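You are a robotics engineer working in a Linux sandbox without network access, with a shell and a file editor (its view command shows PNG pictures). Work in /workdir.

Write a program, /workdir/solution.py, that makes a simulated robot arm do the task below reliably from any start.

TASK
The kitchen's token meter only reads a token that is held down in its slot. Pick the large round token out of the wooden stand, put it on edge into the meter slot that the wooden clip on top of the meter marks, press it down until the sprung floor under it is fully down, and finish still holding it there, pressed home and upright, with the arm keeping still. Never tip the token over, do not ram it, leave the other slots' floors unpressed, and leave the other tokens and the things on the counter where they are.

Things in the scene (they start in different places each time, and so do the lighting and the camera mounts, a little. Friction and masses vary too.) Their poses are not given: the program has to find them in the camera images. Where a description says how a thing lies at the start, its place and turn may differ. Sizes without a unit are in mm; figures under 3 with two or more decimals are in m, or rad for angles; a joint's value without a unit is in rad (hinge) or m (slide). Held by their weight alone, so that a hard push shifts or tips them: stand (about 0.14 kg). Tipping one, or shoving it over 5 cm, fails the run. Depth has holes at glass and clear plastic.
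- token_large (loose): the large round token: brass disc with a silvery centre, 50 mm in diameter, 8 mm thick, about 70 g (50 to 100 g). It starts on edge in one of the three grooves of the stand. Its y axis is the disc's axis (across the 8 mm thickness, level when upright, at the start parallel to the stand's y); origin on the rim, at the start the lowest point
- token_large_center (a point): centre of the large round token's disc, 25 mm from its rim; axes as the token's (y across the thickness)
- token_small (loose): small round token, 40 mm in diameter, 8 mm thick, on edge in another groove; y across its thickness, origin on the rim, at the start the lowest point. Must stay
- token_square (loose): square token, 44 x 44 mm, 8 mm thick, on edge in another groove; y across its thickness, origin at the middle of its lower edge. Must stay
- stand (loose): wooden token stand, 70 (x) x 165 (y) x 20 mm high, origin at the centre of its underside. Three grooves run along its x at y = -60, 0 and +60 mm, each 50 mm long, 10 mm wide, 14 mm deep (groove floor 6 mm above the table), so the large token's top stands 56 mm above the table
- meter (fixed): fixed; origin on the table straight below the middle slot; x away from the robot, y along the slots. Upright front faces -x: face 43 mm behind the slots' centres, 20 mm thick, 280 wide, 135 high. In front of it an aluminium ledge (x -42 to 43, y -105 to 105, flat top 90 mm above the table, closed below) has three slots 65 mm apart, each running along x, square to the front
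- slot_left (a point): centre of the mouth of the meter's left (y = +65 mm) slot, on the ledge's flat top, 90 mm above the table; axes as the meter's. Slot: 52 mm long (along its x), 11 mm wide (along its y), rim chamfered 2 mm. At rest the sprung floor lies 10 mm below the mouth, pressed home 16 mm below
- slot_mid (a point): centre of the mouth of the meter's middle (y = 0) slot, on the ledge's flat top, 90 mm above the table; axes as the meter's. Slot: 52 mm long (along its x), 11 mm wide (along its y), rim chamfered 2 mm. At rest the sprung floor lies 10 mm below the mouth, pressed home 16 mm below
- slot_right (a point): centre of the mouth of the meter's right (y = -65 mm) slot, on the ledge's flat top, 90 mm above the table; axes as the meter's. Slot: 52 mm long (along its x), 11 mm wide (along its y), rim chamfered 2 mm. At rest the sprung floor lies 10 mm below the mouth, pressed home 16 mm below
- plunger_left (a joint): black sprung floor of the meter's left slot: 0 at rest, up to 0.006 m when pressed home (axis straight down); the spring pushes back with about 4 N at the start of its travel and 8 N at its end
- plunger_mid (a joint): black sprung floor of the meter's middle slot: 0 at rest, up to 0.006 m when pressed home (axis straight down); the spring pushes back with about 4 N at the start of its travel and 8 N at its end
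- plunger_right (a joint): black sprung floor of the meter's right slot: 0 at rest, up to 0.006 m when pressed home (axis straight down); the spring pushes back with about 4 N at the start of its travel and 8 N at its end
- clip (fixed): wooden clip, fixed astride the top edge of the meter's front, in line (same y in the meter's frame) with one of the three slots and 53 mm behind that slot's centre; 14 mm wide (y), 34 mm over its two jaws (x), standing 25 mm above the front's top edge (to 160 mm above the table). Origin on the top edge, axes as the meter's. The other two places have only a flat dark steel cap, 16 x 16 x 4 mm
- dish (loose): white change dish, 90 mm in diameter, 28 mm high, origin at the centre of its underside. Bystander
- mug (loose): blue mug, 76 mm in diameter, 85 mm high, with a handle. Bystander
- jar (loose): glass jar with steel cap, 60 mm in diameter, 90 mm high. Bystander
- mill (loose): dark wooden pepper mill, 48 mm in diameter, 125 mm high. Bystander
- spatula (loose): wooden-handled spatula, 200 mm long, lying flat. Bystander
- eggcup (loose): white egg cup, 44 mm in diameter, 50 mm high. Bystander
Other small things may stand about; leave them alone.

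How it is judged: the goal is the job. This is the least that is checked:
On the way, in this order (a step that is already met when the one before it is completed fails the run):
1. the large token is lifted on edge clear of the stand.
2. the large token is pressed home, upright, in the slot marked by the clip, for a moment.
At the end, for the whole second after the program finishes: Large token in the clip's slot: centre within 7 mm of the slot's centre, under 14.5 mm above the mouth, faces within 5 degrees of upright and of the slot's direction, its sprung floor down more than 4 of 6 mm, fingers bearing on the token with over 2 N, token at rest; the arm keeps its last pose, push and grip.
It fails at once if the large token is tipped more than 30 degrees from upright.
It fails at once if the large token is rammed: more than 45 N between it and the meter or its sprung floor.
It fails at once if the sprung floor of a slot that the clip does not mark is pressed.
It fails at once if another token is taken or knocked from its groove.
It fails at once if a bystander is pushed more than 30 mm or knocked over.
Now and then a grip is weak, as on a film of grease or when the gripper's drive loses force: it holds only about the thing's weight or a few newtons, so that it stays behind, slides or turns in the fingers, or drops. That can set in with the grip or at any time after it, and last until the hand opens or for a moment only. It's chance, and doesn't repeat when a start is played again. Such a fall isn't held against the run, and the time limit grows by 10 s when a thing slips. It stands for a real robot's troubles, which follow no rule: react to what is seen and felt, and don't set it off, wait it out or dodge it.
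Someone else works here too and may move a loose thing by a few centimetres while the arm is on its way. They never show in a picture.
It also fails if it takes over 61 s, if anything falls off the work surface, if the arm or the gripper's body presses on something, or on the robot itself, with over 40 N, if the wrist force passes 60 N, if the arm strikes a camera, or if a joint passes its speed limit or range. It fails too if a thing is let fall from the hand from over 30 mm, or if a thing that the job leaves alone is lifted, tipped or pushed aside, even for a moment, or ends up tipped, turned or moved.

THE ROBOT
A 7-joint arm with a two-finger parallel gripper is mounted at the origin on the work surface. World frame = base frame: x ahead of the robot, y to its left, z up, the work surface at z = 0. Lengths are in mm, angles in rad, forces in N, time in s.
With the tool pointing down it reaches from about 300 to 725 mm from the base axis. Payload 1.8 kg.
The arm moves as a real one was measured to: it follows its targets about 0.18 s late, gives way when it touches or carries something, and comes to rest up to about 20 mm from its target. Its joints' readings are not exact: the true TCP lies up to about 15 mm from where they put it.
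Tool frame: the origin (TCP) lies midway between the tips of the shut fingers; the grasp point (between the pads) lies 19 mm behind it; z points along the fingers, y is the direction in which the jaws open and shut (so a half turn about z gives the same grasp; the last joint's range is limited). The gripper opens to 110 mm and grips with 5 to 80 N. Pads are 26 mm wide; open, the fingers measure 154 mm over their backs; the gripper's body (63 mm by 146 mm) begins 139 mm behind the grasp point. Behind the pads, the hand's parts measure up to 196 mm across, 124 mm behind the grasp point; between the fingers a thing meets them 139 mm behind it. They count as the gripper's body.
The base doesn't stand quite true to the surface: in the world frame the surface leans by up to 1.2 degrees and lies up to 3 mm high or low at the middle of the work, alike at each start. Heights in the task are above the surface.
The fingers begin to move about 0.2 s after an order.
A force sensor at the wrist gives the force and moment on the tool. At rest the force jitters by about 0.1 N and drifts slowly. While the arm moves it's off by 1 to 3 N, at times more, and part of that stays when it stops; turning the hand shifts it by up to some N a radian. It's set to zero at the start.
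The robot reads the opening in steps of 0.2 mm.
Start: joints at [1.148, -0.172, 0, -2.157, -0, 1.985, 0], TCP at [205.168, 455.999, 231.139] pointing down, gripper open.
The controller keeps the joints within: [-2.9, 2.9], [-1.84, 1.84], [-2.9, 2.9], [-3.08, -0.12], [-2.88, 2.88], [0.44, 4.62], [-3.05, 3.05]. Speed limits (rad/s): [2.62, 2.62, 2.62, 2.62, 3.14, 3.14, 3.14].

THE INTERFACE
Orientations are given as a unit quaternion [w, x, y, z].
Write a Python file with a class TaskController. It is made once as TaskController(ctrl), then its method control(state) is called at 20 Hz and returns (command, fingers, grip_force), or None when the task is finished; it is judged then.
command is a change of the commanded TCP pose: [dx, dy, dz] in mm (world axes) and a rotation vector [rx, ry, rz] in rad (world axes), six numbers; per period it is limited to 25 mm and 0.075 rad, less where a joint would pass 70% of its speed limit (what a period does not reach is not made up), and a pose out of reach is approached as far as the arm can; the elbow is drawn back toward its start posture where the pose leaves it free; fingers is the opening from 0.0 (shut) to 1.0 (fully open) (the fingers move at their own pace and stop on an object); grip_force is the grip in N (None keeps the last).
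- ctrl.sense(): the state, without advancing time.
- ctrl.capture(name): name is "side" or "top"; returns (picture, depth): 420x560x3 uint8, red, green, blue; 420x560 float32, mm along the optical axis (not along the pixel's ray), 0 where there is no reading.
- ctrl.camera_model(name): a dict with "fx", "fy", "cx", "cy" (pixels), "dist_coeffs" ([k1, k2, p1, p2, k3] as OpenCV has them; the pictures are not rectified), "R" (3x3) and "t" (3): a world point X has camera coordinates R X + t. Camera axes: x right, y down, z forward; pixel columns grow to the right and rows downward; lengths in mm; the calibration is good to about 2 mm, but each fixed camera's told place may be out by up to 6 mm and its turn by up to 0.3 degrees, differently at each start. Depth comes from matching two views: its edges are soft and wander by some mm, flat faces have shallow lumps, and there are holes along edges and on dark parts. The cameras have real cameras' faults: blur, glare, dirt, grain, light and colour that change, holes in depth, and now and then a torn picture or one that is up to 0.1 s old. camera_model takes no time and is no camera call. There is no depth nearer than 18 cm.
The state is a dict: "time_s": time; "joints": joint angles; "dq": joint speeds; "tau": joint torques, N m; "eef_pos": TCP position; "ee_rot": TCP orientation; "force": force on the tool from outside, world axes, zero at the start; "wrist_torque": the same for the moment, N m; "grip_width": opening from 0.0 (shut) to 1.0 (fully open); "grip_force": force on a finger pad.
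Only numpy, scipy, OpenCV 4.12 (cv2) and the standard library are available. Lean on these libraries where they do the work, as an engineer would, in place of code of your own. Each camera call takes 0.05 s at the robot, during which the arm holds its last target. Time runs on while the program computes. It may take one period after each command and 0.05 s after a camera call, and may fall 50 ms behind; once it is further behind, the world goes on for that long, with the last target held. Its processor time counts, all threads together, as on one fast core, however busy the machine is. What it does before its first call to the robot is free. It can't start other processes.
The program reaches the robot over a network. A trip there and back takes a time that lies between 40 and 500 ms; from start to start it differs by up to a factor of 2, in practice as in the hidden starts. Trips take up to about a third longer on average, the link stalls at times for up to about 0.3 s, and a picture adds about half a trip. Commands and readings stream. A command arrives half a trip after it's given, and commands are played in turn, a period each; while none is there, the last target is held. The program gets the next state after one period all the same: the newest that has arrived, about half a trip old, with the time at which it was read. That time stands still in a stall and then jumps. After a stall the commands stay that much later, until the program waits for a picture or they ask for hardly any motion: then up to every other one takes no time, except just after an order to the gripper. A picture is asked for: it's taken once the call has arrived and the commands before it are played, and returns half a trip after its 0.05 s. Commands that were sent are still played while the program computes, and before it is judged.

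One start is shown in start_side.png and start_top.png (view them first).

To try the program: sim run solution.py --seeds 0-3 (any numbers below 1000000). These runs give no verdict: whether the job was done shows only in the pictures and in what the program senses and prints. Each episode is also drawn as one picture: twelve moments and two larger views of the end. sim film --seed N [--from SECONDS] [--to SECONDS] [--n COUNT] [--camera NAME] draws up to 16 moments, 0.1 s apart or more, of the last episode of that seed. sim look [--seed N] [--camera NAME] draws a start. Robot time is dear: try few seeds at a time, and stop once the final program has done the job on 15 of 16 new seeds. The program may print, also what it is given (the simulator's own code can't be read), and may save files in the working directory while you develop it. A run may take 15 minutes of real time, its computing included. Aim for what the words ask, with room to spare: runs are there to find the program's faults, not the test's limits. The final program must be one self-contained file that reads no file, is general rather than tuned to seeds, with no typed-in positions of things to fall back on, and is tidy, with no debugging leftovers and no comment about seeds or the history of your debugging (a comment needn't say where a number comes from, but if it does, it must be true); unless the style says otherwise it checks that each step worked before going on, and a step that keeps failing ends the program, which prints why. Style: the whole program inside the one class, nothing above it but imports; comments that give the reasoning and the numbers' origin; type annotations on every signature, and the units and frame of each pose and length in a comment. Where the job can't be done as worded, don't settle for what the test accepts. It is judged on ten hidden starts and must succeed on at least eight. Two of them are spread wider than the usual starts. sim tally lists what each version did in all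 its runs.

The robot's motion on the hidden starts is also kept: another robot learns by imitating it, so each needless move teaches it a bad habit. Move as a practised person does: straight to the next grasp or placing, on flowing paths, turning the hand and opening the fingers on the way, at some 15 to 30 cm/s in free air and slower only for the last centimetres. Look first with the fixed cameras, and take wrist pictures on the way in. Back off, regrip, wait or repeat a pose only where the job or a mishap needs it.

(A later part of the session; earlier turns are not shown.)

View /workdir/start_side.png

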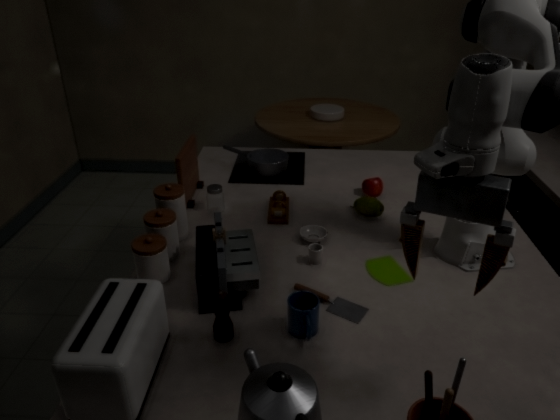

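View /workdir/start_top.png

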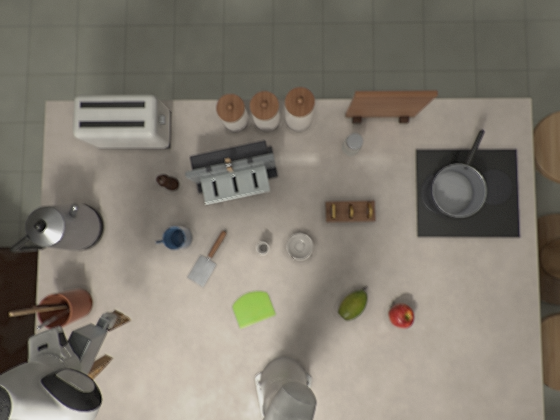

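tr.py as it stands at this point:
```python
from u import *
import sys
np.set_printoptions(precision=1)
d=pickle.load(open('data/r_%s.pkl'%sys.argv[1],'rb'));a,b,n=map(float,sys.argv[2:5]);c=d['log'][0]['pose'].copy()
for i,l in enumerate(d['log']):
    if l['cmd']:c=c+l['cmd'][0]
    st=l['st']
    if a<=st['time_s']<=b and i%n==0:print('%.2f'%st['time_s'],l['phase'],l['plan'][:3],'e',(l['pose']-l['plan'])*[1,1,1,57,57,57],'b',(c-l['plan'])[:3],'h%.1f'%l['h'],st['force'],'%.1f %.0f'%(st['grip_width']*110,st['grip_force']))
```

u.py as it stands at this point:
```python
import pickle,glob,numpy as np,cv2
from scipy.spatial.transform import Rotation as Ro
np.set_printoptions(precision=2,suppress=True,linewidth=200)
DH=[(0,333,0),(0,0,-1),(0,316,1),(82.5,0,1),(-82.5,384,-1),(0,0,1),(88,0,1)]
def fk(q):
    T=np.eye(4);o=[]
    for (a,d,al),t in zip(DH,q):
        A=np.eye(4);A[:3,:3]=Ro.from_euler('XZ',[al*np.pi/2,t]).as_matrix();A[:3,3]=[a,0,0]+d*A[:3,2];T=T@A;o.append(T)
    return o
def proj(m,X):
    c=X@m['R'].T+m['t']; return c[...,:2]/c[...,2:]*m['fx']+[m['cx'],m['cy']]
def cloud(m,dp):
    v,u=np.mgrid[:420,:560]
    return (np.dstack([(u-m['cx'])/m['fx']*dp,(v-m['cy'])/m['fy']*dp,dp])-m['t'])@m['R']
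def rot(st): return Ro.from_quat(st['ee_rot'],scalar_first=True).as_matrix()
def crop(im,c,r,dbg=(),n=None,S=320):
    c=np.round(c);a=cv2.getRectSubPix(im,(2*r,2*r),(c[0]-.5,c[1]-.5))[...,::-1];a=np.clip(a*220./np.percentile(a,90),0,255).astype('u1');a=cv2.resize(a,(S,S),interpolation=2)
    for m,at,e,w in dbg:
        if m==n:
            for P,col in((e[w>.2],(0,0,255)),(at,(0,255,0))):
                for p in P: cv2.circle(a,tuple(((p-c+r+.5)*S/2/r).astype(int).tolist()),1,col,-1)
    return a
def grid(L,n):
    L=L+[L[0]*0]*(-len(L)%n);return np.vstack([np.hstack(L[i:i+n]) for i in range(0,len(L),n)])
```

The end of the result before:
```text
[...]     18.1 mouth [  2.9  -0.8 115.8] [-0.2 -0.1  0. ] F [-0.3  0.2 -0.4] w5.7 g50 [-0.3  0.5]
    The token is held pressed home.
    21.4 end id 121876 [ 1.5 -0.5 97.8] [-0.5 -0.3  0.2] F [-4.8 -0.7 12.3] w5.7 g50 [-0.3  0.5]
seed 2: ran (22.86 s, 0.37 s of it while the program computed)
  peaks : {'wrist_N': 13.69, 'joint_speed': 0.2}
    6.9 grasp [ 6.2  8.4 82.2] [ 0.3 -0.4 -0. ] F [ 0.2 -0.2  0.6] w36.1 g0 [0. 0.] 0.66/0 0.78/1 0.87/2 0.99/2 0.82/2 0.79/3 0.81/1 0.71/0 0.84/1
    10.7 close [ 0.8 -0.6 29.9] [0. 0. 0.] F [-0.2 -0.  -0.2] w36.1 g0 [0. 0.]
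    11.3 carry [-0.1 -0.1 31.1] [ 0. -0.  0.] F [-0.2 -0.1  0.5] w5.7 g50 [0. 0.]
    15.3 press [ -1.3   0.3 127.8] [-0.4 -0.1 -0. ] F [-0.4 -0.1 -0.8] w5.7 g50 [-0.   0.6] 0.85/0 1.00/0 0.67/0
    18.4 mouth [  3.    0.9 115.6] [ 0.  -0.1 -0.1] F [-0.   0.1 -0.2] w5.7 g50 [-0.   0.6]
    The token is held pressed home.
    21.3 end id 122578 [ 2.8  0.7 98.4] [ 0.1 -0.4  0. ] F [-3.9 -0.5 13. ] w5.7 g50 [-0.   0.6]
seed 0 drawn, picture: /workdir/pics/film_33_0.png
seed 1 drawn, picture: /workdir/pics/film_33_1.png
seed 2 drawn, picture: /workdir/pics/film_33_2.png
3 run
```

```bash
cd /workdir; python3 tr.py 121876 3.5 30 3; echo; python3 tr.py 120187 14 35 4
cat > sh.py <<'E'
from u import *
import sys
L=[]
for k in sys.argv[1:]:
    d=pickle.load(open('data/r_%s.pkl'%k,'rb'))
    for i,s in enumerate(d['shots']):
        if i:L.append(crop(s['side'][0],proj(d['models']['side'],s['side'][2]['eef_pos']+[0,0,-15]),30,[f for j,f in d['fits'] if j==i and f],'side',380))
cv2.imwrite('pics/a.png',grid(L,5))
E
python3 sh.py 120187 121876 122578
```

View /workdir/pics/a.png

View /workdir/pics/film_33_1.png

```text
3.52  [382.5  43.8 144.1] e [-31.5  80.2  14.8   0.6   0.7   3.4] b [-0.4 -0.3  0.6] h161.2 [-1.8 -0.2  0.1] 36.1 0
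3.67  [394.8  16.9 138.8] e [-32.3  79.7  16.9   0.9   0.1   3.3] b [-0.4 -0.3  0.6] h157.9 [-0.6 -0.  -0.8] 36.1 0
3.82  [407.1  -9.9 133.6] e [-34.3  82.6  19.1   1.2  -0.4   3.4] b [-0.5 -0.3  0.6] h154.6 [ 0.7 -0.1  0. ] 36.1 0
3.98  [419.4 -36.8 128.4] e [-35.3  81.7  17.    1.4  -0.8   3.3] b [-0.5 -0.3  0.6] h147.0 [-0.7  0.5 -0.4] 36.1 0
4.12  [431.7 -63.6 123.2] e [-38.1  84.5  15.4   1.5  -1.    3.4] b [-0.5 -0.3  0.6] h140.0 [-0.5 -0.3 -0.1] 36.1 0
4.26  [444.  -90.5 117.9] e [-39.5  87.3  15.8   1.2  -1.1   3.7] b [-0.5 -0.3  0.6] h134.9 [-0. -1.  0.] 36.1 0
4.43  [ 456.3 -117.4  112.7] e [-36.8  80.8  15.6   0.5  -1.1   3.6] b [-0.5 -0.3  0.6] h129.2 [-0.1 -0.4  0.7] 36.1 0
4.57  [ 468.6 -144.2  107.5] e [-38.1  84.1  16.5   0.4  -1.1   3.8] b [-0.5 -0.3  0.6] h124.7 [ 0.6 -0.1  0.4] 36.1 0
4.72  [ 481.  -171.1  102.2] e [-37.2  83.9  16.5   0.5  -1.1   3.7] b [-0.5 -0.4  0.6] h119.2 [ 0.2 -0.3  0.8] 36.1 0
4.86  [ 493.3 -197.9   97. ] e [-38.4  88.   17.2   0.5  -1.1   3.9] b [-0.5 -0.4  0.6] h114.4 [0.1 0.7 0.2] 36.1 0
5.02  [ 505.4 -224.4   91.9] e [-37.3  87.2  17.    0.6  -1.1   3.7] b [-0.5 -0.4  0.6] h108.8 [-0.7 -0.8  0.8] 36.1 0
5.18  [ 516.1 -247.7   87.3] e [-34.1  81.3  15.8   0.6  -1.1   3.3] b [-0.6 -0.4  0.6] h102.8 [-0.1  0.1  0.9] 36.1 0
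5.33  [ 523.4 -263.8   84.2] e [-29.8  71.4  14.    0.5  -1.2   2.7] b [-0.6 -0.4  0.6] h97.7 [-1.3 -0.5  0.5] 36.1 0
5.47  [ 527.  -271.5   82.7] e [-21.5  53.2  10.6   0.1  -1.3   1.6] b [-0.6 -0.4  0.6] h92.5 [-0.5 -0.4  0. ] 36.1 0
5.63  [ 527.8 -273.4   82.3] e [-9.9 29.6  4.9 -0.4 -1.3  0.3] b [-0.8 -0.5  0.6] h86.2 [0.5 0.2 0.1] 36.1 0
5.78  [ 527.9 -273.5   82.3] e [-2.4 15.7  0.3 -0.7 -1.2 -0.4] b [-1.9 -1.2  1.2] h81.4 [-0.2 -0.2 -0.4] 36.1 0
5.93  [ 527.9 -273.5   82.3] e [ 2.4  9.5 -2.7 -0.9 -1.2 -0.6] b [-4.  -2.6  3. ] h78.3 [-0.1 -0.3 -0.3] 36.1 0
6.06  [ 527.9 -273.5   82.3] e [ 4.   9.8 -3.1 -0.7 -1.2 -0.6] b [-5.8 -4.3  4.1] h77.9 [-0.1 -0.3  0. ] 36.1 0
6.23  [ 527.9 -273.5   82.3] e [ 3.7 11.6 -1.5  0.  -0.9 -0.4] b [-5.6 -8.7  3.4] h79.5 [-0.4  0.5 -0.1] 36.1 0
6.38  [ 527.9 -273.5   82.3] e [ 3.1 10.8  0.2  0.5 -0.9 -0.3] b [ -5.8 -11.4   2.6] h81.2 [-0.5  0.1 -0.1] 36.1 0
6.52  [ 527.9 -273.5   82.3] e [ 3.1  9.   0.9  0.7 -1.  -0.4] b [ -7.2 -12.2   2.7] h82.0 [-0.3 -0.3  0.1] 36.1 0
6.67  [ 527.9 -273.5   82.3] e [ 2.6  6.2  0.9  0.6 -0.9 -0.3] b [ -8.1 -12.8   2.9] h81.9 [-0.5 -0.3  0.4] 36.1 0
6.83  [ 527.9 -273.5   82.3] e [ 1.9  4.2  0.1  0.4 -0.7 -0. ] b [ -7.8 -14.1   2.7] h81.1 [-0.3  0.  -0.1] 36.1 0
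7.55 grasp [ 527.9 -273.5   82.2] e [ 0.2  1.7  0.1  0.3 -0.3  0.8] b [ -7.2 -14.5   2.7] h80.7 [-0.4 -0.1  0.1] 36.1 0
7.69 grasp [ 527.8 -275.    77.1] e [ 0.4  3.4  5.1  0.3 -0.3  1. ] b [ -7.7 -14.3   2.8] h80.7 [-0.4 -0.1 -0.1] 36.1 0
7.84 grasp [ 527.7 -277.7   65.9] e [ 0.7  6.2 16.3  0.3 -0.3  1.5] b [ -8.2 -15.    2.8] h80.7 [-0.4  0.2  0.3] 36.1 0
7.96 grasp [ 527.7 -278.4   56.2] e [ 0.2  6.8 25.2  0.4 -0.2  1.6] b [ -8.  -15.9   3.1] h79.8 [0.  0.2 0.5] 36.1 0
8.14 grasp [ 527.8 -278.5   47.2] e [-3.8  5.8 27.2  0.8  0.3  1.4] b [ -6.6 -16.4   3.2] h72.8 [-0.3  0.2  0.7] 36.1 0
8.30 grasp [ 527.9 -278.5   38.4] e [-6.3  3.2 25.1  0.9  0.8  1.1] b [ -5.  -16.7   3.3] h61.9 [-0.9  0.4  0.6] 36.1 0
8.44 grasp [ 527.9 -278.6   33.1] e [-5.3  1.4 20.5  0.8  0.9  0.8] b [ -4.  -16.8   3.2] h52.1 [-0.6 -0.  -0.2] 36.1 0
8.59 grasp [ 527.9 -278.6   32.6] e [-2.7  0.6 11.9  0.5  0.7  0.6] b [ -4.1 -16.8   3.2] h42.9 [-0.4  0.4 -0.3] 36.1 0
8.74 grasp [ 527.9 -278.6   32.6] e [-0.6  0.   4.5  0.3  0.6  0.4] b [ -4.5 -16.7   3.2] h35.5 [-0.1 -0.3 -0.5] 36.1 0
8.88 grasp [ 527.9 -278.6   32.6] e [ 0.2 -0.4  1.   0.2  0.6  0.3] b [ -4.6 -16.6   3.2] h32.0 [-0.4 -0.2 -0.2] 36.1 0
9.03 grasp [ 527.9 -278.6   32.6] e [ 0.6 -1.   0.7  0.2  0.5  0.2] b [ -4.5 -16.2   3.1] h31.7 [-0.3 -0.1 -0.1] 36.1 0
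9.19 grasp [ 527.9 -278.6   32.6] e [ 1.2 -1.7  0.7  0.1  0.4  0.1] b [ -5.  -15.5   2.8] h31.7 [-0.2 -0.1  0.3] 36.1 0
9.34 grasp [ 527.9 -278.6   32.6] e [ 1.9 -2.   0.7  0.1  0.3  0.1] b [ -5.9 -15.    2.6] h31.7 [-0.5 -0.1  0.1] 36.1 0
9.48 grasp [ 527.9 -278.6   32.6] e [ 2.5 -1.9  0.7  0.   0.2  0. ] b [ -6.5 -14.6   2.5] h31.6 [-0.3  0.2  0.1] 36.1 0
9.65 grasp [ 527.9 -278.6   32.6] e [ 2.8 -1.7  0.5  0.   0.2  0. ] b [ -7.1 -14.3   2.5] h31.5 [-0.2 -0.   0.1] 36.1 0
9.79 grasp [ 527.9 -278.6   32.6] e [ 2.8 -1.7  0.2  0.   0.1  0. ] b [ -7.8 -13.9   2.4] h31.1 [-0.3 -0.1  0.4] 36.1 0
9.94 grasp [ 527.9 -278.6   32.6] e [ 2.5 -1.7 -0.5  0.   0.1 -0. ] b [ -8.4 -13.3   2.7] h30.5 [-0.4  0.1 -0. ] 36.1 0
10.09 grasp [ 527.9 -278.6   32.6] e [ 2.1 -1.7 -1.2  0.   0.1 -0. ] b [ -8.8 -13.    3.3] h29.7 [-0.1  0.   0.1] 36.1 0
10.25 grasp [ 527.9 -278.6   32.6] e [ 1.8 -1.4 -2.   0.   0.1 -0. ] b [ -9.1 -12.8   3.9] h29.0 [-0.2 -0.1  0.1] 36.1 0
10.36 grasp [ 527.9 -278.6   32.6] e [ 1.6 -1.2 -2.3  0.   0.1 -0. ] b [ -9.5 -12.5   4.4] h28.7 [-0.2  0.   0.1] 36.1 0
10.55 grasp [ 527.9 -278.6   32.6] e [ 1.7 -1.  -2.4  0.   0.1 -0. ] b [-10.  -12.3   5. ] h28.6 [-0.1 -0.   0. ] 36.1 0
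10.69 grasp [ 527.9 -278.6   32.6] e [ 1.7 -1.1 -2.3  0.   0.1 -0. ] b [-10.4 -12.    5.6] h28.6 [-0.2 -0.1  0. ] 36.1 0
10.82 grasp [ 527.9 -278.6   32.6] e [ 1.5 -0.9 -2.   0.   0.1 -0. ] b [-10.7 -11.8   6. ] h29.0 [-0.4  0.2  0. ] 36.1 0
11.00 grasp [ 527.9 -278.6   32.6] e [ 1.  -0.6 -1.2  0.   0.  -0. ] b [-10.8 -11.7   6. ] h29.8 [-0.2 -0.3  0.1] 36.1 0
11.15 close [ 527.9 -278.6   32.6] e [ 0.6 -0.3 -0.5  0.   0.  -0. ] b [-10.8 -11.7   6. ] h30.5 [-0.2  0.  -0.2] 36.1 0
11.26 close [ 527.9 -278.6   32.6] e [ 0.5 -0.2 -0.2  0.  -0.   0. ] b [-10.8 -11.7   6. ] h30.8 [-0.1  0.   0.2] 36.1 0
11.45 close [ 527.9 -278.6   32.6] e [ 0.2  0.  -0.1  0.   0.   0. ] b [-10.8 -11.7   6. ] h30.9 [-0.1 -0.1 -0. ] 36.1 0
11.59 close [ 527.9 -278.6   32.6] e [ 0.1  0.1 -0.2  0.   0.   0. ] b [-10.8 -11.7   6. ] h30.8 [-0.3 -0.4  0. ] 5.7 36
11.74 carry [ 527.9 -278.6   32.8] e [ 0.1  0.1 -0.3  0.  -0.   0. ] b [-10.9 -11.8   6.1] h30.8 [-0.1 -0.1  0.2] 5.7 50
11.89 carry [ 527.9 -278.6   35.4] e [ 0.1  0.1 -2.9  0.  -0.   0. ] b [-11.  -11.8   6.2] h30.8 [ 0.  -0.2  0. ] 5.7 50
12.03 carry [ 527.9 -278.5   43.9] e [  0.1  -0.  -11.5   0.   -0.    0. ] b [-11.  -11.8   6.2] h30.8 [ 0.1 -0.2 -0. ] 5.7 50
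12.19 carry [ 527.8 -275.5   58.6] e [  0.3  -3.  -26.    0.   -0.    0. ] b [-11.  -11.8   6.2] h31.0 [-0.3  0.  -0.8] 5.7 50
12.32 carry [ 527.  -262.2   75.1] e [  1.9 -16.6 -40.8  -0.1  -0.1   0.2] b [-11.2 -11.8   6.2] h32.7 [-0.7  0.3 -1.4] 5.7 50
12.50 carry [ 525.4 -234.7   89.6] e [  6.7 -43.9 -45.5  -0.4  -0.7   0.6] b [-11.6 -11.7   6.1] h42.4 [-0.7 -0.1 -0.6] 5.7 50
12.63 carry [ 523.2 -197.2  102.2] e [  9.9 -77.5 -44.4  -0.4  -0.8   1. ] b [-11.7 -11.7   6.1] h56.1 [-0.3 -0.9 -0.2] 5.7 50
12.80 carry [ 520.8 -157.1  114.3] e [  12.7 -100.7  -36.2   -0.3   -0.9    1.2] b [-11.8 -11.7   6.1] h76.6 [ 0.  -1.7 -0.1] 5.7 50
12.93 carry [ 518.5 -116.9  126.3] e [  14.9 -113.   -34.2   -0.2   -0.8    1.3] b [-11.8 -11.7   6.1] h90.8 [ 1.1 -0.7  0.6] 5.7 50
13.09 carry [516.1 -76.6 137. ] e [  16.1 -108.   -31.2    0.    -0.6    1.5] b [-11.9 -11.7   6.1] h104.8 [-0.1  1.7 -0.6] 5.7 50
13.23 carry [513.7 -35.7 144.2] e [  15.6 -106.5  -26.9    0.2   -0.4    1.7] b [-11.9 -11.7   6.1] h116.5 [ 1.6  0.3 -0.4] 5.7 50
13.38 carry [511.3   5.8 147.1] e [  13.6 -106.3  -17.7    0.3   -0.2    1.8] b [-11.9 -11.7   6.1] h128.9 [-0.5  1.  -1.4] 5.7 50
13.55 carry [508.9  47.7 147.5] e [  11.1 -103.9   -6.6    0.1   -0.     1.8] b [-11.9 -11.7   6.1] h140.8 [-0.6  0.2  0.6] 5.7 50
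13.69 carry [506.4  89.6 147.5] e [   9.6 -107.8   -0.7   -0.1    0.1    1.9] b [-11.9 -11.8   6.1] h147.1 [ 0.4 -0.9 -1.1] 5.7 50
13.84 carry [504.1 130.5 147. ] e [   7.6 -107.4    1.8   -0.3    0.2    2. ] b [-11.9 -11.8   6.1] h149.3 [ 0.4 -0.2 -1.6] 5.7 50
13.99 carry [503.5 164.3 144. ] e [  3.5 -99.7   4.4  -0.4   0.4   1.9] b [-11.9 -11.8   6.1] h149.3 [ 0.6  0.1 -0.7] 5.7 50
14.14 carry [506.  184.7 137.8] e [ -6.2 -79.4  10.4  -0.5   0.3   1.6] b [-11.9 -11.8   6.1] h149.3 [ 0.1  0.4 -0.3] 5.7 50
14.28 carry [510.5 192.1 130.9] e [-18.3 -53.2  17.1  -0.6   0.3   1.1] b [-11.8 -11.7   6.1] h149.5 [-0.7  0.2  0.4] 5.7 50
14.44 carry [514.  193.4 126.7] e [-26.8 -21.9  19.4  -0.6   0.3   0.7] b [-11.3 -11.8   6. ] h147.9 [-1.2  1.8 -1. ] 5.7 50
14.60 carry [515.2 193.7 125.5] e [-27.3  -8.   14.5  -0.7   0.7   0.5] b [ -8.  -12.5   5.7] h141.8 [-0.2  1.2 -0.8] 5.7 50
14.72 carry [515.3 193.7 125.4] e [-24.7  -5.4   8.4  -0.7   1.2   0.4] b [ -1.5 -14.    7.5] h135.6 [-0.5  0.4 -0.7] 5.7 50
14.89 carry [515.3 193.7 125.4] e [-19.9  -6.5   2.9  -0.7   1.7   0.2] b [  0.9 -11.7  10.1] h130.0 [ 0.  -0.2 -0.9] 5.7 50
15.03 carry [515.3 193.7 125.4] e [-14.5  -7.7   1.9  -0.5   1.5  -0.1] b [ 1.8 -7.6  8.4] h129.0 [-0.2 -0.7 -0.9] 5.7 50
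15.20 carry [515.3 193.7 125.4] e [-7.5 -8.6  4.4 -0.3  0.8 -0.5] b [ 3.  -5.8  5. ] h131.4 [-0.  -0.7 -1.2] 5.7 50
15.35 carry [515.3 193.7 125.4] e [-5.2 -5.4  5.9 -0.2  0.4 -0.3] b [ 4.5 -6.6  3.9] h132.9 [ 0.2 -0.4 -0.3] 5.7 50
15.47 carry [515.3 193.7 125.4] e [-5.5 -1.9  5.2 -0.2  0.3  0.1] b [ 5.9 -7.   4.1] h132.3 [-0.4 -0.2 -0.3] 5.7 50
15.64 carry [515.3 193.7 125.4] e [-5.1  0.   2.2 -0.2  0.3  0.2] b [ 7.1 -6.5  3.8] h129.2 [-0.7  0.1 -0.9] 5.7 50
15.80 carry [515.3 193.7 125.4] e [-3.1 -1.5  0.3 -0.1  0.3  0. ] b [ 7.2 -5.4  3.7] h127.4 [-0.2 -0.1 -1.2] 5.7 50
15.94 carry [515.3 193.7 125.4] e [-1.3 -2.5  0.2 -0.1  0.1 -0.1] b [ 7.  -4.9  3.8] h127.2 [-0.  -0.3 -0.6] 5.7 50
16.68 press [515.4 193.8 124.1] e [-0.2 -0.6  1.4 -0.2  0.  -0. ] b [ 6.8 -5.6  3.8] h126.4 [-0.5 -0.1 -0.8] 5.7 50
16.84 press [515.7 194.2 120.4] e [-0.5 -1.   5.2 -0.2  0.   0. ] b [ 7.1 -5.6  3.6] h126.4 [-0.4 -0.1 -0.7] 5.7 50
16.98 press [515.9 194.5 118.2] e [-0.6 -1.5  7.3 -0.2  0.  -0. ] b [ 7.2 -4.9  3.6] h126.3 [-0.5 -0.1 -0.5] 5.7 50
17.13 press [515.9 194.5 118.2] e [ 0.5 -1.6  5.6 -0.2 -0.  -0.1] b [ 6.4 -4.4  3.8] h124.6 [-0.5  0.1 -0.4] 5.7 50
17.27 press [515.9 194.5 118.2] e [ 1.3 -1.1  2.4 -0.1 -0.  -0.1] b [ 5.8 -4.7  3.7] h121.4 [-0.4 -0.3 -0.7] 5.7 50
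17.43 press [515.9 194.5 118.2] e [ 1.1 -0.3 -0.1 -0.1  0.1  0. ] b [ 5.9 -4.8  3.7] h118.9 [-0.3 -0.  -0.9] 5.7 50
17.57 press [516.  194.4 115.7] e [ 0.9 -0.1  2.2 -0.2  0.1  0.1] b [ 5.9 -4.6  3.9] h118.7 [-0.3  0.  -0.6] 5.7 50
17.73 press [516.  194.4 112. ] e [ 1.1 -0.4  5.9 -0.2  0.1  0. ] b [ 5.3 -4.3  3.9] h118.7 [-0.3  0.3 -0.7] 5.7 50
17.88 press [516.  194.4 108.2] e [ 1.6 -0.6  9.7 -0.2 -0.  -0. ] b [ 4.6 -4.2  3.8] h118.7 [-0.2 -0.1 -0.5] 5.7 50
18.03 press [516.1 194.4 104.5] e [ 2.4 -0.4 12.5 -0.2 -0.1 -0. ] b [ 4.  -4.2  3.8] h117.7 [-0.3  0.1 -0.3] 5.7 50
18.18 mouth [516.1 194.3 100.7] e [ 3.   0.1 13.3 -0.2 -0.1  0. ] b [ 3.2 -4.3  3.8] h114.8 [-0.2 -0.1 -0.4] 5.7 50
18.33 mouth [516.1 194.3  98.2] e [ 3.5  0.5 11.6 -0.2 -0.   0. ] b [ 2.1 -4.5  3.8] h110.6 [ 0.3  0.  -0.7] 5.7 50
18.48 mouth [516.1 194.3  97.4] e [ 3.7  0.5  8.6 -0.2  0.   0. ] b [ 1.4 -4.5  3.8] h106.8 [-0.3 -0.1 -0.3] 5.7 50
18.63 mouth [516.1 194.3  95. ] e [ 3.4  0.3  7.8 -0.2 -0.   0. ] b [ 1.4 -4.5  3.8] h103.5 [-1.4 -0.2  3.1] 5.7 50
18.78 mouth [516.1 194.3  92.6] e [ 3.6  0.4 10.2 -0.2 -0.1  0. ] b [ 1.4 -4.5  3.8] h103.6 [-1.2 -0.2  3.3] 5.7 50
18.92 mouth [516.1 194.3  90.2] e [ 3.9  0.5 12.6 -0.2 -0.1  0. ] b [ 1.4 -4.5  3.8] h103.6 [-1.1 -0.4  3.3] 5.7 50
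19.07 mouth [516.1 194.3  88. ] e [ 3.9  0.5 14.2 -0.2 -0.2  0. ] b [ 1.4 -4.5  3.8] h103.0 [-1.5 -0.6  4.6] 5.7 50
19.23 mouth [516.1 194.3  86.2] e [ 3.9  0.5 15.6 -0.2 -0.2  0.1] b [ 1.4 -4.5  3.8] h102.6 [-2.1 -0.7  6.2] 5.7 50
19.38 mouth [516.1 194.3  84.7] e [ 3.8  0.5 16.8 -0.3 -0.2  0.1] b [ 1.4 -4.5  3.8] h102.3 [-2.7 -0.7  7.8] 5.7 50
19.53 mouth [516.1 194.3  83.4] e [ 3.5  0.4 17.5 -0.3 -0.2  0.1] b [ 1.4 -4.5  3.8] h101.7 [-2.8 -0.9  8.1] 5.7 50
19.69 mouth [516.1 194.3  82.3] e [ 3.   0.3 17.9 -0.3 -0.2  0.1] b [ 1.4 -4.5  3.8] h100.9 [-3.4 -0.9  8.9] 5.7 50
19.83 mouth [516.1 194.3  81.2] e [ 2.7  0.2 18.4 -0.3 -0.2  0.1] b [ 1.4 -4.5  3.8] h100.4 [-3.4 -0.7  8.9] 5.7 50
19.98 mouth [516.1 194.3  80.2] e [ 2.5  0.1 18.8 -0.3 -0.3  0.1] b [ 1.4 -4.5  3.8] h99.8 [-3.9 -0.6  9.5] 5.7 50
20.13 mouth [516.1 194.3  79.3] e [ 2.2  0.1 19.2 -0.3 -0.3  0.1] b [ 1.4 -4.5  3.8] h99.3 [-3.9 -0.7  9.9] 5.7 50
20.29 mouth [516.1 194.3  78.5] e [ 2.  -0.  19.5 -0.4 -0.3  0.1] b [ 1.4 -4.5  3.8] h98.8 [-3.9 -0.5  9.9] 5.7 50
20.43 mouth [516.1 194.3  77.7] e [ 1.8 -0.1 20.  -0.4 -0.3  0.1] b [ 1.4 -4.5  3.8] h98.4 [-3.9 -0.4  9.8] 5.7 50
20.59 mouth [516.1 194.3  76.9] e [ 1.7 -0.1 20.3 -0.4 -0.3  0.2] b [ 1.4 -4.5  3.8] h98.1 [-4.1 -0.9 10.4] 5.7 50
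20.74 mouth [516.1 194.3  76.5] e [ 1.6 -0.1 20.5 -0.4 -0.3  0.2] b [ 1.4 -4.5  3.8] h97.8 [-4.4 -0.8 11.5] 5.7 50
20.88 mouth [516.1 194.3  76.5] e [ 1.6 -0.1 20.5 -0.4 -0.3  0.2] b [ 1.4 -4.5  3.8] h97.8 [-4.5 -0.8 11.7] 5.7 50
21.04 mouth [516.1 194.3  76.5] e [ 1.6 -0.2 20.5 -0.4 -0.3  0.2] b [ 1.4 -4.5  3.8] h97.8 [-4.8 -0.8 12.1] 5.7 50
21.18 mouth [516.1 194.3  76.5] e [ 1.6 -0.1 20.5 -0.4 -0.3  0.2] b [ 1.4 -4.5  3.8] h97.8 [-4.7 -0.9 12.1] 5.7 50
21.31 mouth [516.1 194.3  76.5] e [ 1.6 -0.2 20.5 -0.4 -0.3  0.2] b [ 1.4 -4.5  3.8] h97.8 [-4.6 -0.9 12.3] 5.7 50

14.11 carry [612.9 112.4 127.3] e [-3.3 -0.2  6.1  0.2 -0.3  0.4] b [  2.  -11.2   4.7] h133.1 [ 0.5 -0.4  0.1] 5.7 50
14.29 carry [612.9 112.4 127.3] e [-3.3  1.7  3.7  0.  -0.2  0.4] b [  2.6 -11.4   4.8] h130.7 [ 0.5 -0.  -0.4] 5.7 50
14.52 carry [612.9 112.4 127.3] e [-1.5 -0.9 -0.4 -0.2  0.   0.1] b [  3.  -10.3   5.2] h126.6 [ 0.5 -0.3 -0.5] 5.7 50
14.68 press [612.9 112.4 127.3] e [-0.7 -2.  -2.9 -0.2  0.1  0. ] b [ 2.9 -9.7  6.1] h124.5 [ 0.6 -0.6 -0.7] 5.7 50
15.47 press [613.  113.3 123.7] e [ 0.5 -2.4  1.8 -0.3 -0.1  0.1] b [ 2.3 -9.7  6.6] h125.5 [ 0.5 -0.6 -0.6] 5.7 50
15.68 press [613.1 114.5 119.3] e [ 0.4 -3.9  6.4 -0.4 -0.1  0.1] b [ 2.4 -8.6  6.2] h125.7 [ 0.8 -0.6 -0.4] 5.7 50
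15.88 press [613.1 114.6 119. ] e [-0.1 -4.2  5.2 -0.5  0.   0.1] b [ 2.3 -7.6  6.6] h124.2 [ 0.6 -0.6 -0.3] 5.7 50
16.07 press [613.1 114.6 119. ] e [-1.6 -3.2  1.3 -0.7  0.3  0.2] b [ 3.2 -7.   7.1] h120.3 [ 0.8 -0.8 -0.6] 5.7 50
16.27 press [613.1 114.6 119. ] e [-2.2 -2.9 -0.2 -0.8  0.4  0.2] b [ 4.2 -6.   7.1] h118.8 [ 0.6 -0.7 -0.2] 5.7 50
16.40 press [613.1 114.6 119. ] e [-2.1 -3.3 -0.2 -0.8  0.4  0.1] b [ 4.5 -4.7  7. ] h118.8 [ 0.2 -0.7 -0.5] 5.7 50
16.67 press [613.1 114.6 119. ] e [-2.2 -2.8 -0.2 -0.6  0.5 -0.1] b [ 5.4 -4.   7.3] h118.8 [ 0.5 -0.4 -0.3] 5.7 50
16.86 press [613.1 114.6 119. ] e [-2.2 -1.6 -0.2 -0.4  0.5 -0.2] b [ 6.3 -3.8  7.2] h118.8 [ 0.6 -0.6 -0.4] 5.7 50
17.07 press [613.1 114.6 119. ] e [-0.9 -0.6  0.1 -0.3  0.3 -0.3] b [ 6.  -3.7  7.1] h119.2 [ 0.6 -0.5 -0.3] 5.7 50
17.26 press [613.2 114.6 116.5] e [ 0.3 -0.3  2.9 -0.2  0.1 -0.3] b [ 5.7 -3.6  6.9] h119.4 [ 0.5 -0.6 -0.4] 5.7 50
17.47 press [613.2 114.5 111.5] e [ 0.6 -0.1  8.  -0.1  0.1 -0.4] b [ 5.7 -3.6  6.8] h119.5 [ 0.5 -0.8 -0.5] 5.7 50
17.67 press [613.2 114.5 106.5] e [ 1.   0.2 12.8 -0.1  0.  -0.5] b [ 5.2 -3.7  6.7] h119.3 [ 0.2 -0.6 -0.4] 5.7 50
17.88 mouth [613.3 114.5 101.5] e [ 2.5  0.6 14.4 -0.1 -0.1 -0.5] b [ 3.9 -3.9  6.8] h115.9 [ 0.7 -0.3 -0.6] 5.7 50
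18.06 mouth [613.3 114.5  99. ] e [ 3.6  0.9 14.4 -0.  -0.2 -0.5] b [ 2.7 -4.2  6.6] h113.4 [-0.4 -0.7  4.4] 5.7 50
18.27 blocked [613.3 114.5  98.5] e [ 3.9  1.  14.8  0.  -0.2 -0.5] b [ 2.3 -4.3  6. ] h113.3 [-1.  -0.7  6.2] 5.7 50
18.38 blocked [613.3 114.5 107.3] e [ 4.1  1.   6.   0.  -0.3 -0.6] b [ 2.3 -4.3  6. ] h113.3 [-1.  -0.7  7.3] 5.7 50
18.68 blocked [613.3 114.5 118.1] e [ 4.2  1.1 -4.8  0.  -0.3 -0.6] b [ 2.3 -4.3  6. ] h113.2 [-1.3 -0.9  8.4] 5.7 50
18.88 blocked [613.3 114.5 119.4] e [ 4.3  1.1 -5.8  0.  -0.3 -0.6] b [ 2.3 -4.3  6. ] h113.5 [-0.4 -0.7  3.5] 5.7 50
19.68 blocked [613.3 114.5 119.4] e [ 4.8  1.  -5.5  0.  -0.4 -0.7] b [ 2.3 -4.3  6. ] h111.9 [ 0.5 -0.7 -0.6] 5.7 50
19.87 blocked [613.3 114.5 119.4] e [ 4.8  1.  -5.5 -0.  -0.4 -0.7] b [ 2.3 -4.3  6. ] h111.9 [ 0.5 -0.8 -0.5] 5.7 50
20.07 blocked [613.3 114.5 118.9] e [ 5.   1.  -4.4  0.  -0.4 -0.7] b [-0.2 -4.8  8.5] h114.0 [ 0.6 -0.4  0.1] 13.7 0
20.26 blocked [613.1 114.5 111.4] e [ 5.4  0.9  3.7  0.  -0.5 -0.7] b [-2.2 -5.1 10. ] h114.6 [ 0.6 -0.4  0.2] 13.9 0
20.45 blocked [613.  114.5 105.4] e [ 5.8  1.1 10.6  0.1 -0.5 -0.6] b [-2.9 -5.3  7.7] h115.6 [ 0.5 -0.4  0.2] 13.9 0
20.67 blocked [613.  114.5 105.4] e [ 4.6  0.8  9.5  0.1 -0.4 -0.4] b [-5.1 -5.7  8.7] h114.5 [ 0.9 -0.5  0.2] 13.9 0
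20.88 blocked [613.  114.5 105.4] e [-0.8 -0.3  4.5 -0.1  0.2 -0.3] b [-3.5 -5.3  9.3] h109.6 [ 0.6 -0.9  0.1] 13.9 0
21.03 blocked [613.  114.5 105.4] e [-2.2 -0.6  3.2 -0.2  0.4 -0.2] b [-2.  -5.   7.1] h108.3 [ 0.4 -0.5  0.1] 13.9 0
21.27 blocked [613.  114.5 105.4] e [-2.2 -0.6  3.2 -0.1  0.4 -0.1] b [-2.6 -5.1  6.1] h108.2 [ 0.6 -0.4  0.4] 13.9 0
21.47 blocked [613.  114.5 105.4] e [-1.7 -0.4  3.2 -0.1  0.3 -0.1] b [-1.5 -4.8  5.8] h108.3 [ 0.5 -0.5  0.3] 13.9 0
21.65 blocked [613.  114.5 105.4] e [-1.8 -0.4  2.5 -0.1  0.3 -0.1] b [-0.7 -4.6  4.5] h107.6 [ 0.6 -0.2  0.1] 13.9 0
21.83 blocked [613.  114.5 105.4] e [-1.3 -0.3  2.3 -0.1  0.2 -0. ] b [-0.9 -4.7  4. ] h107.3 [ 0.8 -0.3  0.2] 13.9 0
22.07 blocked [613.  114.5 105.4] e [-0.8 -0.2  1.7 -0.   0.  -0. ] b [-0.5 -4.6  3.7] h106.7 [ 0.5 -0.6  0.3] 13.9 0
22.15 blocked [613.  114.5 105.4] e [-0.9 -0.2  1.4 -0.   0.  -0. ] b [ 0.  -4.5  3.1] h106.4 [ 0.3 -0.4  0.1] 13.9 0
22.47 close [613.  114.5 105.4] e [-1.1 -0.3  1.1 -0.   0.  -0. ] b [ 0.  -4.5  3. ] h106.1 [ 0.4 -0.5  0.1] 13.9 0
22.67 close [613.  114.5 105.4] e [-0.9 -0.2  1.1 -0.   0.  -0. ] b [ 0.  -4.5  3. ] h106.1 [ 0.3 -0.6  0.3] 13.9 0
22.87 close [613.  114.5 105.4] e [-0.9 -0.1  1.   0.  -0.  -0. ] b [ 0.  -4.5  3. ] h106.0 [1.1 0.1 0.2] 7.7 2
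23.76 mouth [612.9 114.5 104.2] e [-1.1 -0.2  0.5 -0.   0.  -0. ] b [ 0.7 -4.4  3.3] h107.3 [ 0.6 -0.5 -0.4] 5.7 50
23.97 mouth [612.6 114.6  99.2] e [-0.7 -0.2  5.5 -0.   0.1 -0. ] b [ 1.1 -4.3  3.5] h107.2 [ 0.5 -0.4 -0.4] 5.7 50
24.06 mouth [612.4 114.6  96.4] e [-0.5 -0.2  8.2 -0.   0.1 -0. ] b [ 1.1 -4.3  3. ] h107.2 [ 0.4 -0.5 -0.5] 5.7 50
24.37 mouth [612.4 114.6  94. ] e [ 0.1 -0.   6.3  0.  -0.   0. ] b [ 1.3 -4.3  3. ] h102.9 [ 0.3 -0.3 -0.4] 5.7 50
24.50 mouth [612.4 114.6  90.8] e [-0.  -0.   7.6  0.   0.   0. ] b [ 1.3 -4.3  3. ] h101.0 [ 0.4 -0.7 -0.5] 5.7 50
24.77 mouth [612.4 114.6  87.6] e [ 0.3  0.1  8.9  0.  -0.   0. ] b [ 1.3 -4.3  3. ] h99.1 [-0.1 -0.5  1.2] 5.7 50
24.97 mouth [612.4 114.6  84.4] e [ 0.6  0.2 12.   0.  -0.1  0. ] b [ 1.3 -4.3  3. ] h99.0 [-0.5 -0.4  3. ] 5.7 50
25.16 mouth [612.4 114.6  81.3] e [ 0.8  0.1 14.8  0.1 -0.2  0. ] b [ 1.3 -4.3  3. ] h98.7 [-0.4 -0.8  3.6] 5.7 50
25.36 mouth [612.4 114.6  78.3] e [ 0.8  0.1 16.5  0.1 -0.3  0. ] b [ 1.3 -4.3  3. ] h97.4 [-0.5 -0.5  4.3] 5.7 50
25.56 mouth [612.4 114.6  75.6] e [ 0.8  0.1 17.7  0.1 -0.3  0. ] b [ 1.3 -4.3  3. ] h95.9 [-0.7 -0.5  5. ] 5.7 50
25.75 slid [612.4 114.6  73.8] e [ 0.8  0.1 18.2  0.1 -0.4  0. ] b [ 1.3 -4.3  3. ] h94.5 [-1.  -0.7  6.5] 5.7 50
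25.78 slid [612.4 114.6  79.8] e [ 0.8  0.1 11.9  0.1 -0.4  0. ] b [ 1.3 -4.3  3. ] h94.3 [-0.8 -0.4  6.4] 5.7 50
26.17 slid [612.4 114.6  91.8] e [ 0.8  0.1 -1.6  0.1 -0.4  0. ] b [ 1.3 -4.3  3. ] h92.7 [-1.8 -0.8  9.3] 5.7 50
26.36 slid [612.4 114.6  97.9] e [ 0.8  0.1 -7.8  0.1 -0.4  0. ] b [ 1.3 -4.3  3. ] h92.7 [-1.8 -0.9  9.4] 5.7 50
27.36 slid [612.4 114.6  97.9] e [ 3.6 -0.5 -1.5  0.3 -1.  -0. ] b [ 1.3 -4.3  3. ] h99.0 [ 0.5 -0.8  1.3] 5.7 50
27.55 slid [612.4 114.6  97.9] e [ 3.6 -0.5 -1.5  0.3 -1.  -0. ] b [ 1.3 -4.3  3. ] h99.0 [ 0.5 -0.9  1.3] 5.7 50
27.75 slid [612.4 114.6  97.9] e [ 3.5 -0.3 -1.6  0.3 -1.  -0. ] b [ 1.3 -4.3  3. ] h98.9 [ 0.5 -0.6  0.1] 12.4 0
27.93 slid [612.9 114.6 101.9] e [ 2.9  0.4 -5.5  0.3 -1.  -0. ] b [-1.3 -4.5  4.2] h95.7 [ 0.3 -0.6  0.1] 13.9 0
28.14 slid [613.4 114.5 105.6] e [ 2.3  0.7 -9.3  0.3 -1.   0. ] b [-1.9 -4.7  4.5] h95.7 [ 0.7 -0.3  0. ] 13.9 0
28.35 slid [613.4 114.5 105.6] e [-0.3  0.2 -8.8  0.1 -0.5 -0. ] b [-1.2 -4.5  4.8] h96.2 [ 0.3 -0.4 -0.2] 13.9 0
28.42 slid [613.4 114.5 105.6] e [-0.3  0.2 -7.6  0.1 -0.4 -0. ] b [-1.9 -4.5  5.1] h97.4 [-0.  -0.4  0.5] 13.9 0
28.74 slid [613.4 114.5 105.6] e [ 1.2  0.4 -4.7  0.1 -0.4 -0. ] b [-2.3 -4.9  8.2] h100.3 [ 0.5 -0.4  0.1] 13.9 0
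28.96 slid [613.4 114.5 105.6] e [ 0.9  0.4 -4.8  0.1 -0.3 -0. ] b [-2.4 -4.9  9.1] h100.2 [ 0.7 -0.2  0.1] 13.9 0
29.16 slid [613.4 114.5 105.6] e [-0.   0.2 -4.4  0.1 -0.1 -0. ] b [-2.2 -4.9 10.4] h100.6 [ 0.9 -0.8  0. ] 13.9 0
29.32 slid [613.4 114.5 105.6] e [ 0.   0.2 -2.7  0.  -0.   0. ] b [-2.3 -5.  11.3] h102.4 [ 0.4 -0.5  0.4] 13.9 0
29.56 slid [613.4 114.5 105.6] e [ 0.4  0.3 -1.  -0.   0.1  0. ] b [-2.7 -5.1 10.7] h104.0 [ 0.4 -0.3 -0.2] 13.9 0
29.76 close [613.4 114.5 105.6] e [ 0.4  0.2 -0.1 -0.   0.1  0. ] b [-2.7 -5.1 10.7] h104.9 [ 0.5 -0.1  0.2] 13.9 0
29.97 close [613.4 114.5 105.6] e [ 0.9  0.3  0.6 -0.   0.1  0. ] b [-2.7 -5.1 10.7] h105.6 [ 0.6 -0.2  0.2] 13.9 0
30.15 close [613.4 114.5 105.6] e [ 1.   0.2  0.6 -0.   0.1  0. ] b [-2.7 -5.1 10.7] h105.6 [ 0.4 -0.5  0.2] 13.9 0
30.36 close [613.4 114.5 105.6] e [ 0.9  0.1  0.6 -0.   0.1  0. ] b [-2.7 -5.1 10.7] h105.6 [ 0.4 -0.6  0.2] 5.7 50
31.29 mouth [613.  114.6 103.1] e [ 1.4 -0.   3.1 -0.   0.1 -0. ] b [-3.5 -5.2 10.3] h108.0 [ 0.5 -0.4  0.2] 5.7 50
31.49 mouth [612.3 114.7  98.2] e [ 2.1 -0.2  8.  -0.   0.1 -0. ] b [-3.7 -5.2 10.2] h108.0 [ 0.5 -0.4  0.4] 5.7 50
31.68 mouth [612.2 114.8  96.3] e [ 2.3 -0.2  9.9 -0.   0.1 -0. ] b [-3.8 -5.2 10.1] h108.0 [ 0.5 -0.5  0.4] 5.7 50
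31.82 mouth [612.2 114.8  93.1] e [ 2.2 -0.2 13.  -0.   0.1  0. ] b [-3.8 -5.2 10.1] h108.0 [ 1.  -0.6  1.3] 5.7 50
32.08 mouth [612.2 114.8  89.9] e [ 2.2 -0.2 16.1 -0.   0.1  0. ] b [-3.8 -5.2 10.1] h107.9 [ 1.1 -0.5  1.8] 5.7 50
32.29 mouth [612.2 114.8  86.7] e [ 2.1 -0.2 19.3 -0.   0.1  0. ] b [-3.8 -5.2 10.1] h107.9 [ 1.2 -0.5  2.7] 5.7 50
32.45 mouth [612.2 114.8  83.5] e [ 2.  -0.2 22.4 -0.   0.1  0. ] b [-3.8 -5.2 10.1] h107.8 [ 1.3 -0.5  3.2] 5.7 50
32.69 mouth [612.2 114.8  80.6] e [ 1.3 -0.2 23.8 -0.1  0.2  0. ] b [-3.8 -5.2 10.1] h106.3 [ 1.  -0.5  4.5] 5.7 50
32.88 mouth [612.2 114.8  77.9] e [ 1.3 -0.3 24.9 -0.1  0.2  0. ] b [-3.8 -5.2 10.1] h104.7 [ 1.1 -0.7  5.3] 5.7 50
33.08 mouth [612.2 114.8  75.5] e [ 1.3 -0.2 25.9 -0.1  0.2  0. ] b [-3.8 -5.2 10.1] h103.3 [ 0.8 -0.5  6.3] 5.7 50
33.28 mouth [612.2 114.8  73.6] e [ 1.2 -0.2 27.1 -0.   0.1  0. ] b [-3.8 -5.2 10.1] h102.6 [ 0.2 -0.5  7.7] 5.7 50
33.48 mouth [612.2 114.8  72. ] e [ 1.  -0.1 28.1 -0.   0.1  0. ] b [-3.8 -5.2 10.1] h101.9 [ 0.  -0.4  8.3] 5.7 50
33.69 mouth [612.2 114.8  71. ] e [ 0.9 -0.1 28.7 -0.   0.1  0. ] b [-3.8 -5.2 10.1] h101.6 [-0.9 -0.5 10. ] 5.7 50
33.89 mouth [612.2 114.8  70.1] e [ 0.9 -0.1 29.5 -0.   0.1  0. ] b [-3.8 -5.2 10.1] h101.5 [-0.9 -0.8 11.1] 5.7 50
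34.09 mouth [612.2 114.8  70. ] e [ 0.9 -0.1 29.7 -0.   0.1  0. ] b [-3.8 -5.2 10.1] h101.5 [-1.1 -0.7 11.7] 5.7 50
34.29 mouth [612.2 114.8  70. ] e [ 0.9 -0.1 29.6 -0.   0.1  0. ] b [-3.8 -5.2 10.1] h101.5 [-1.4 -0.8 12.3] 5.7 50
34.39 mouth [612.2 114.8  70. ] e [ 0.9 -0.1 29.6 -0.   0.1  0. ] b [-3.8 -5.2 10.1] h101.5 [-1.5 -0.8 12.5] 5.7 50
34.65 mouth [612.2 114.8  70. ] e [ 0.9 -0.1 29.7 -0.   0.1  0. ] b [-3.8 -5.2 10.1] h101.5 [-1.4 -0.9 12.6] 5.7 50
```

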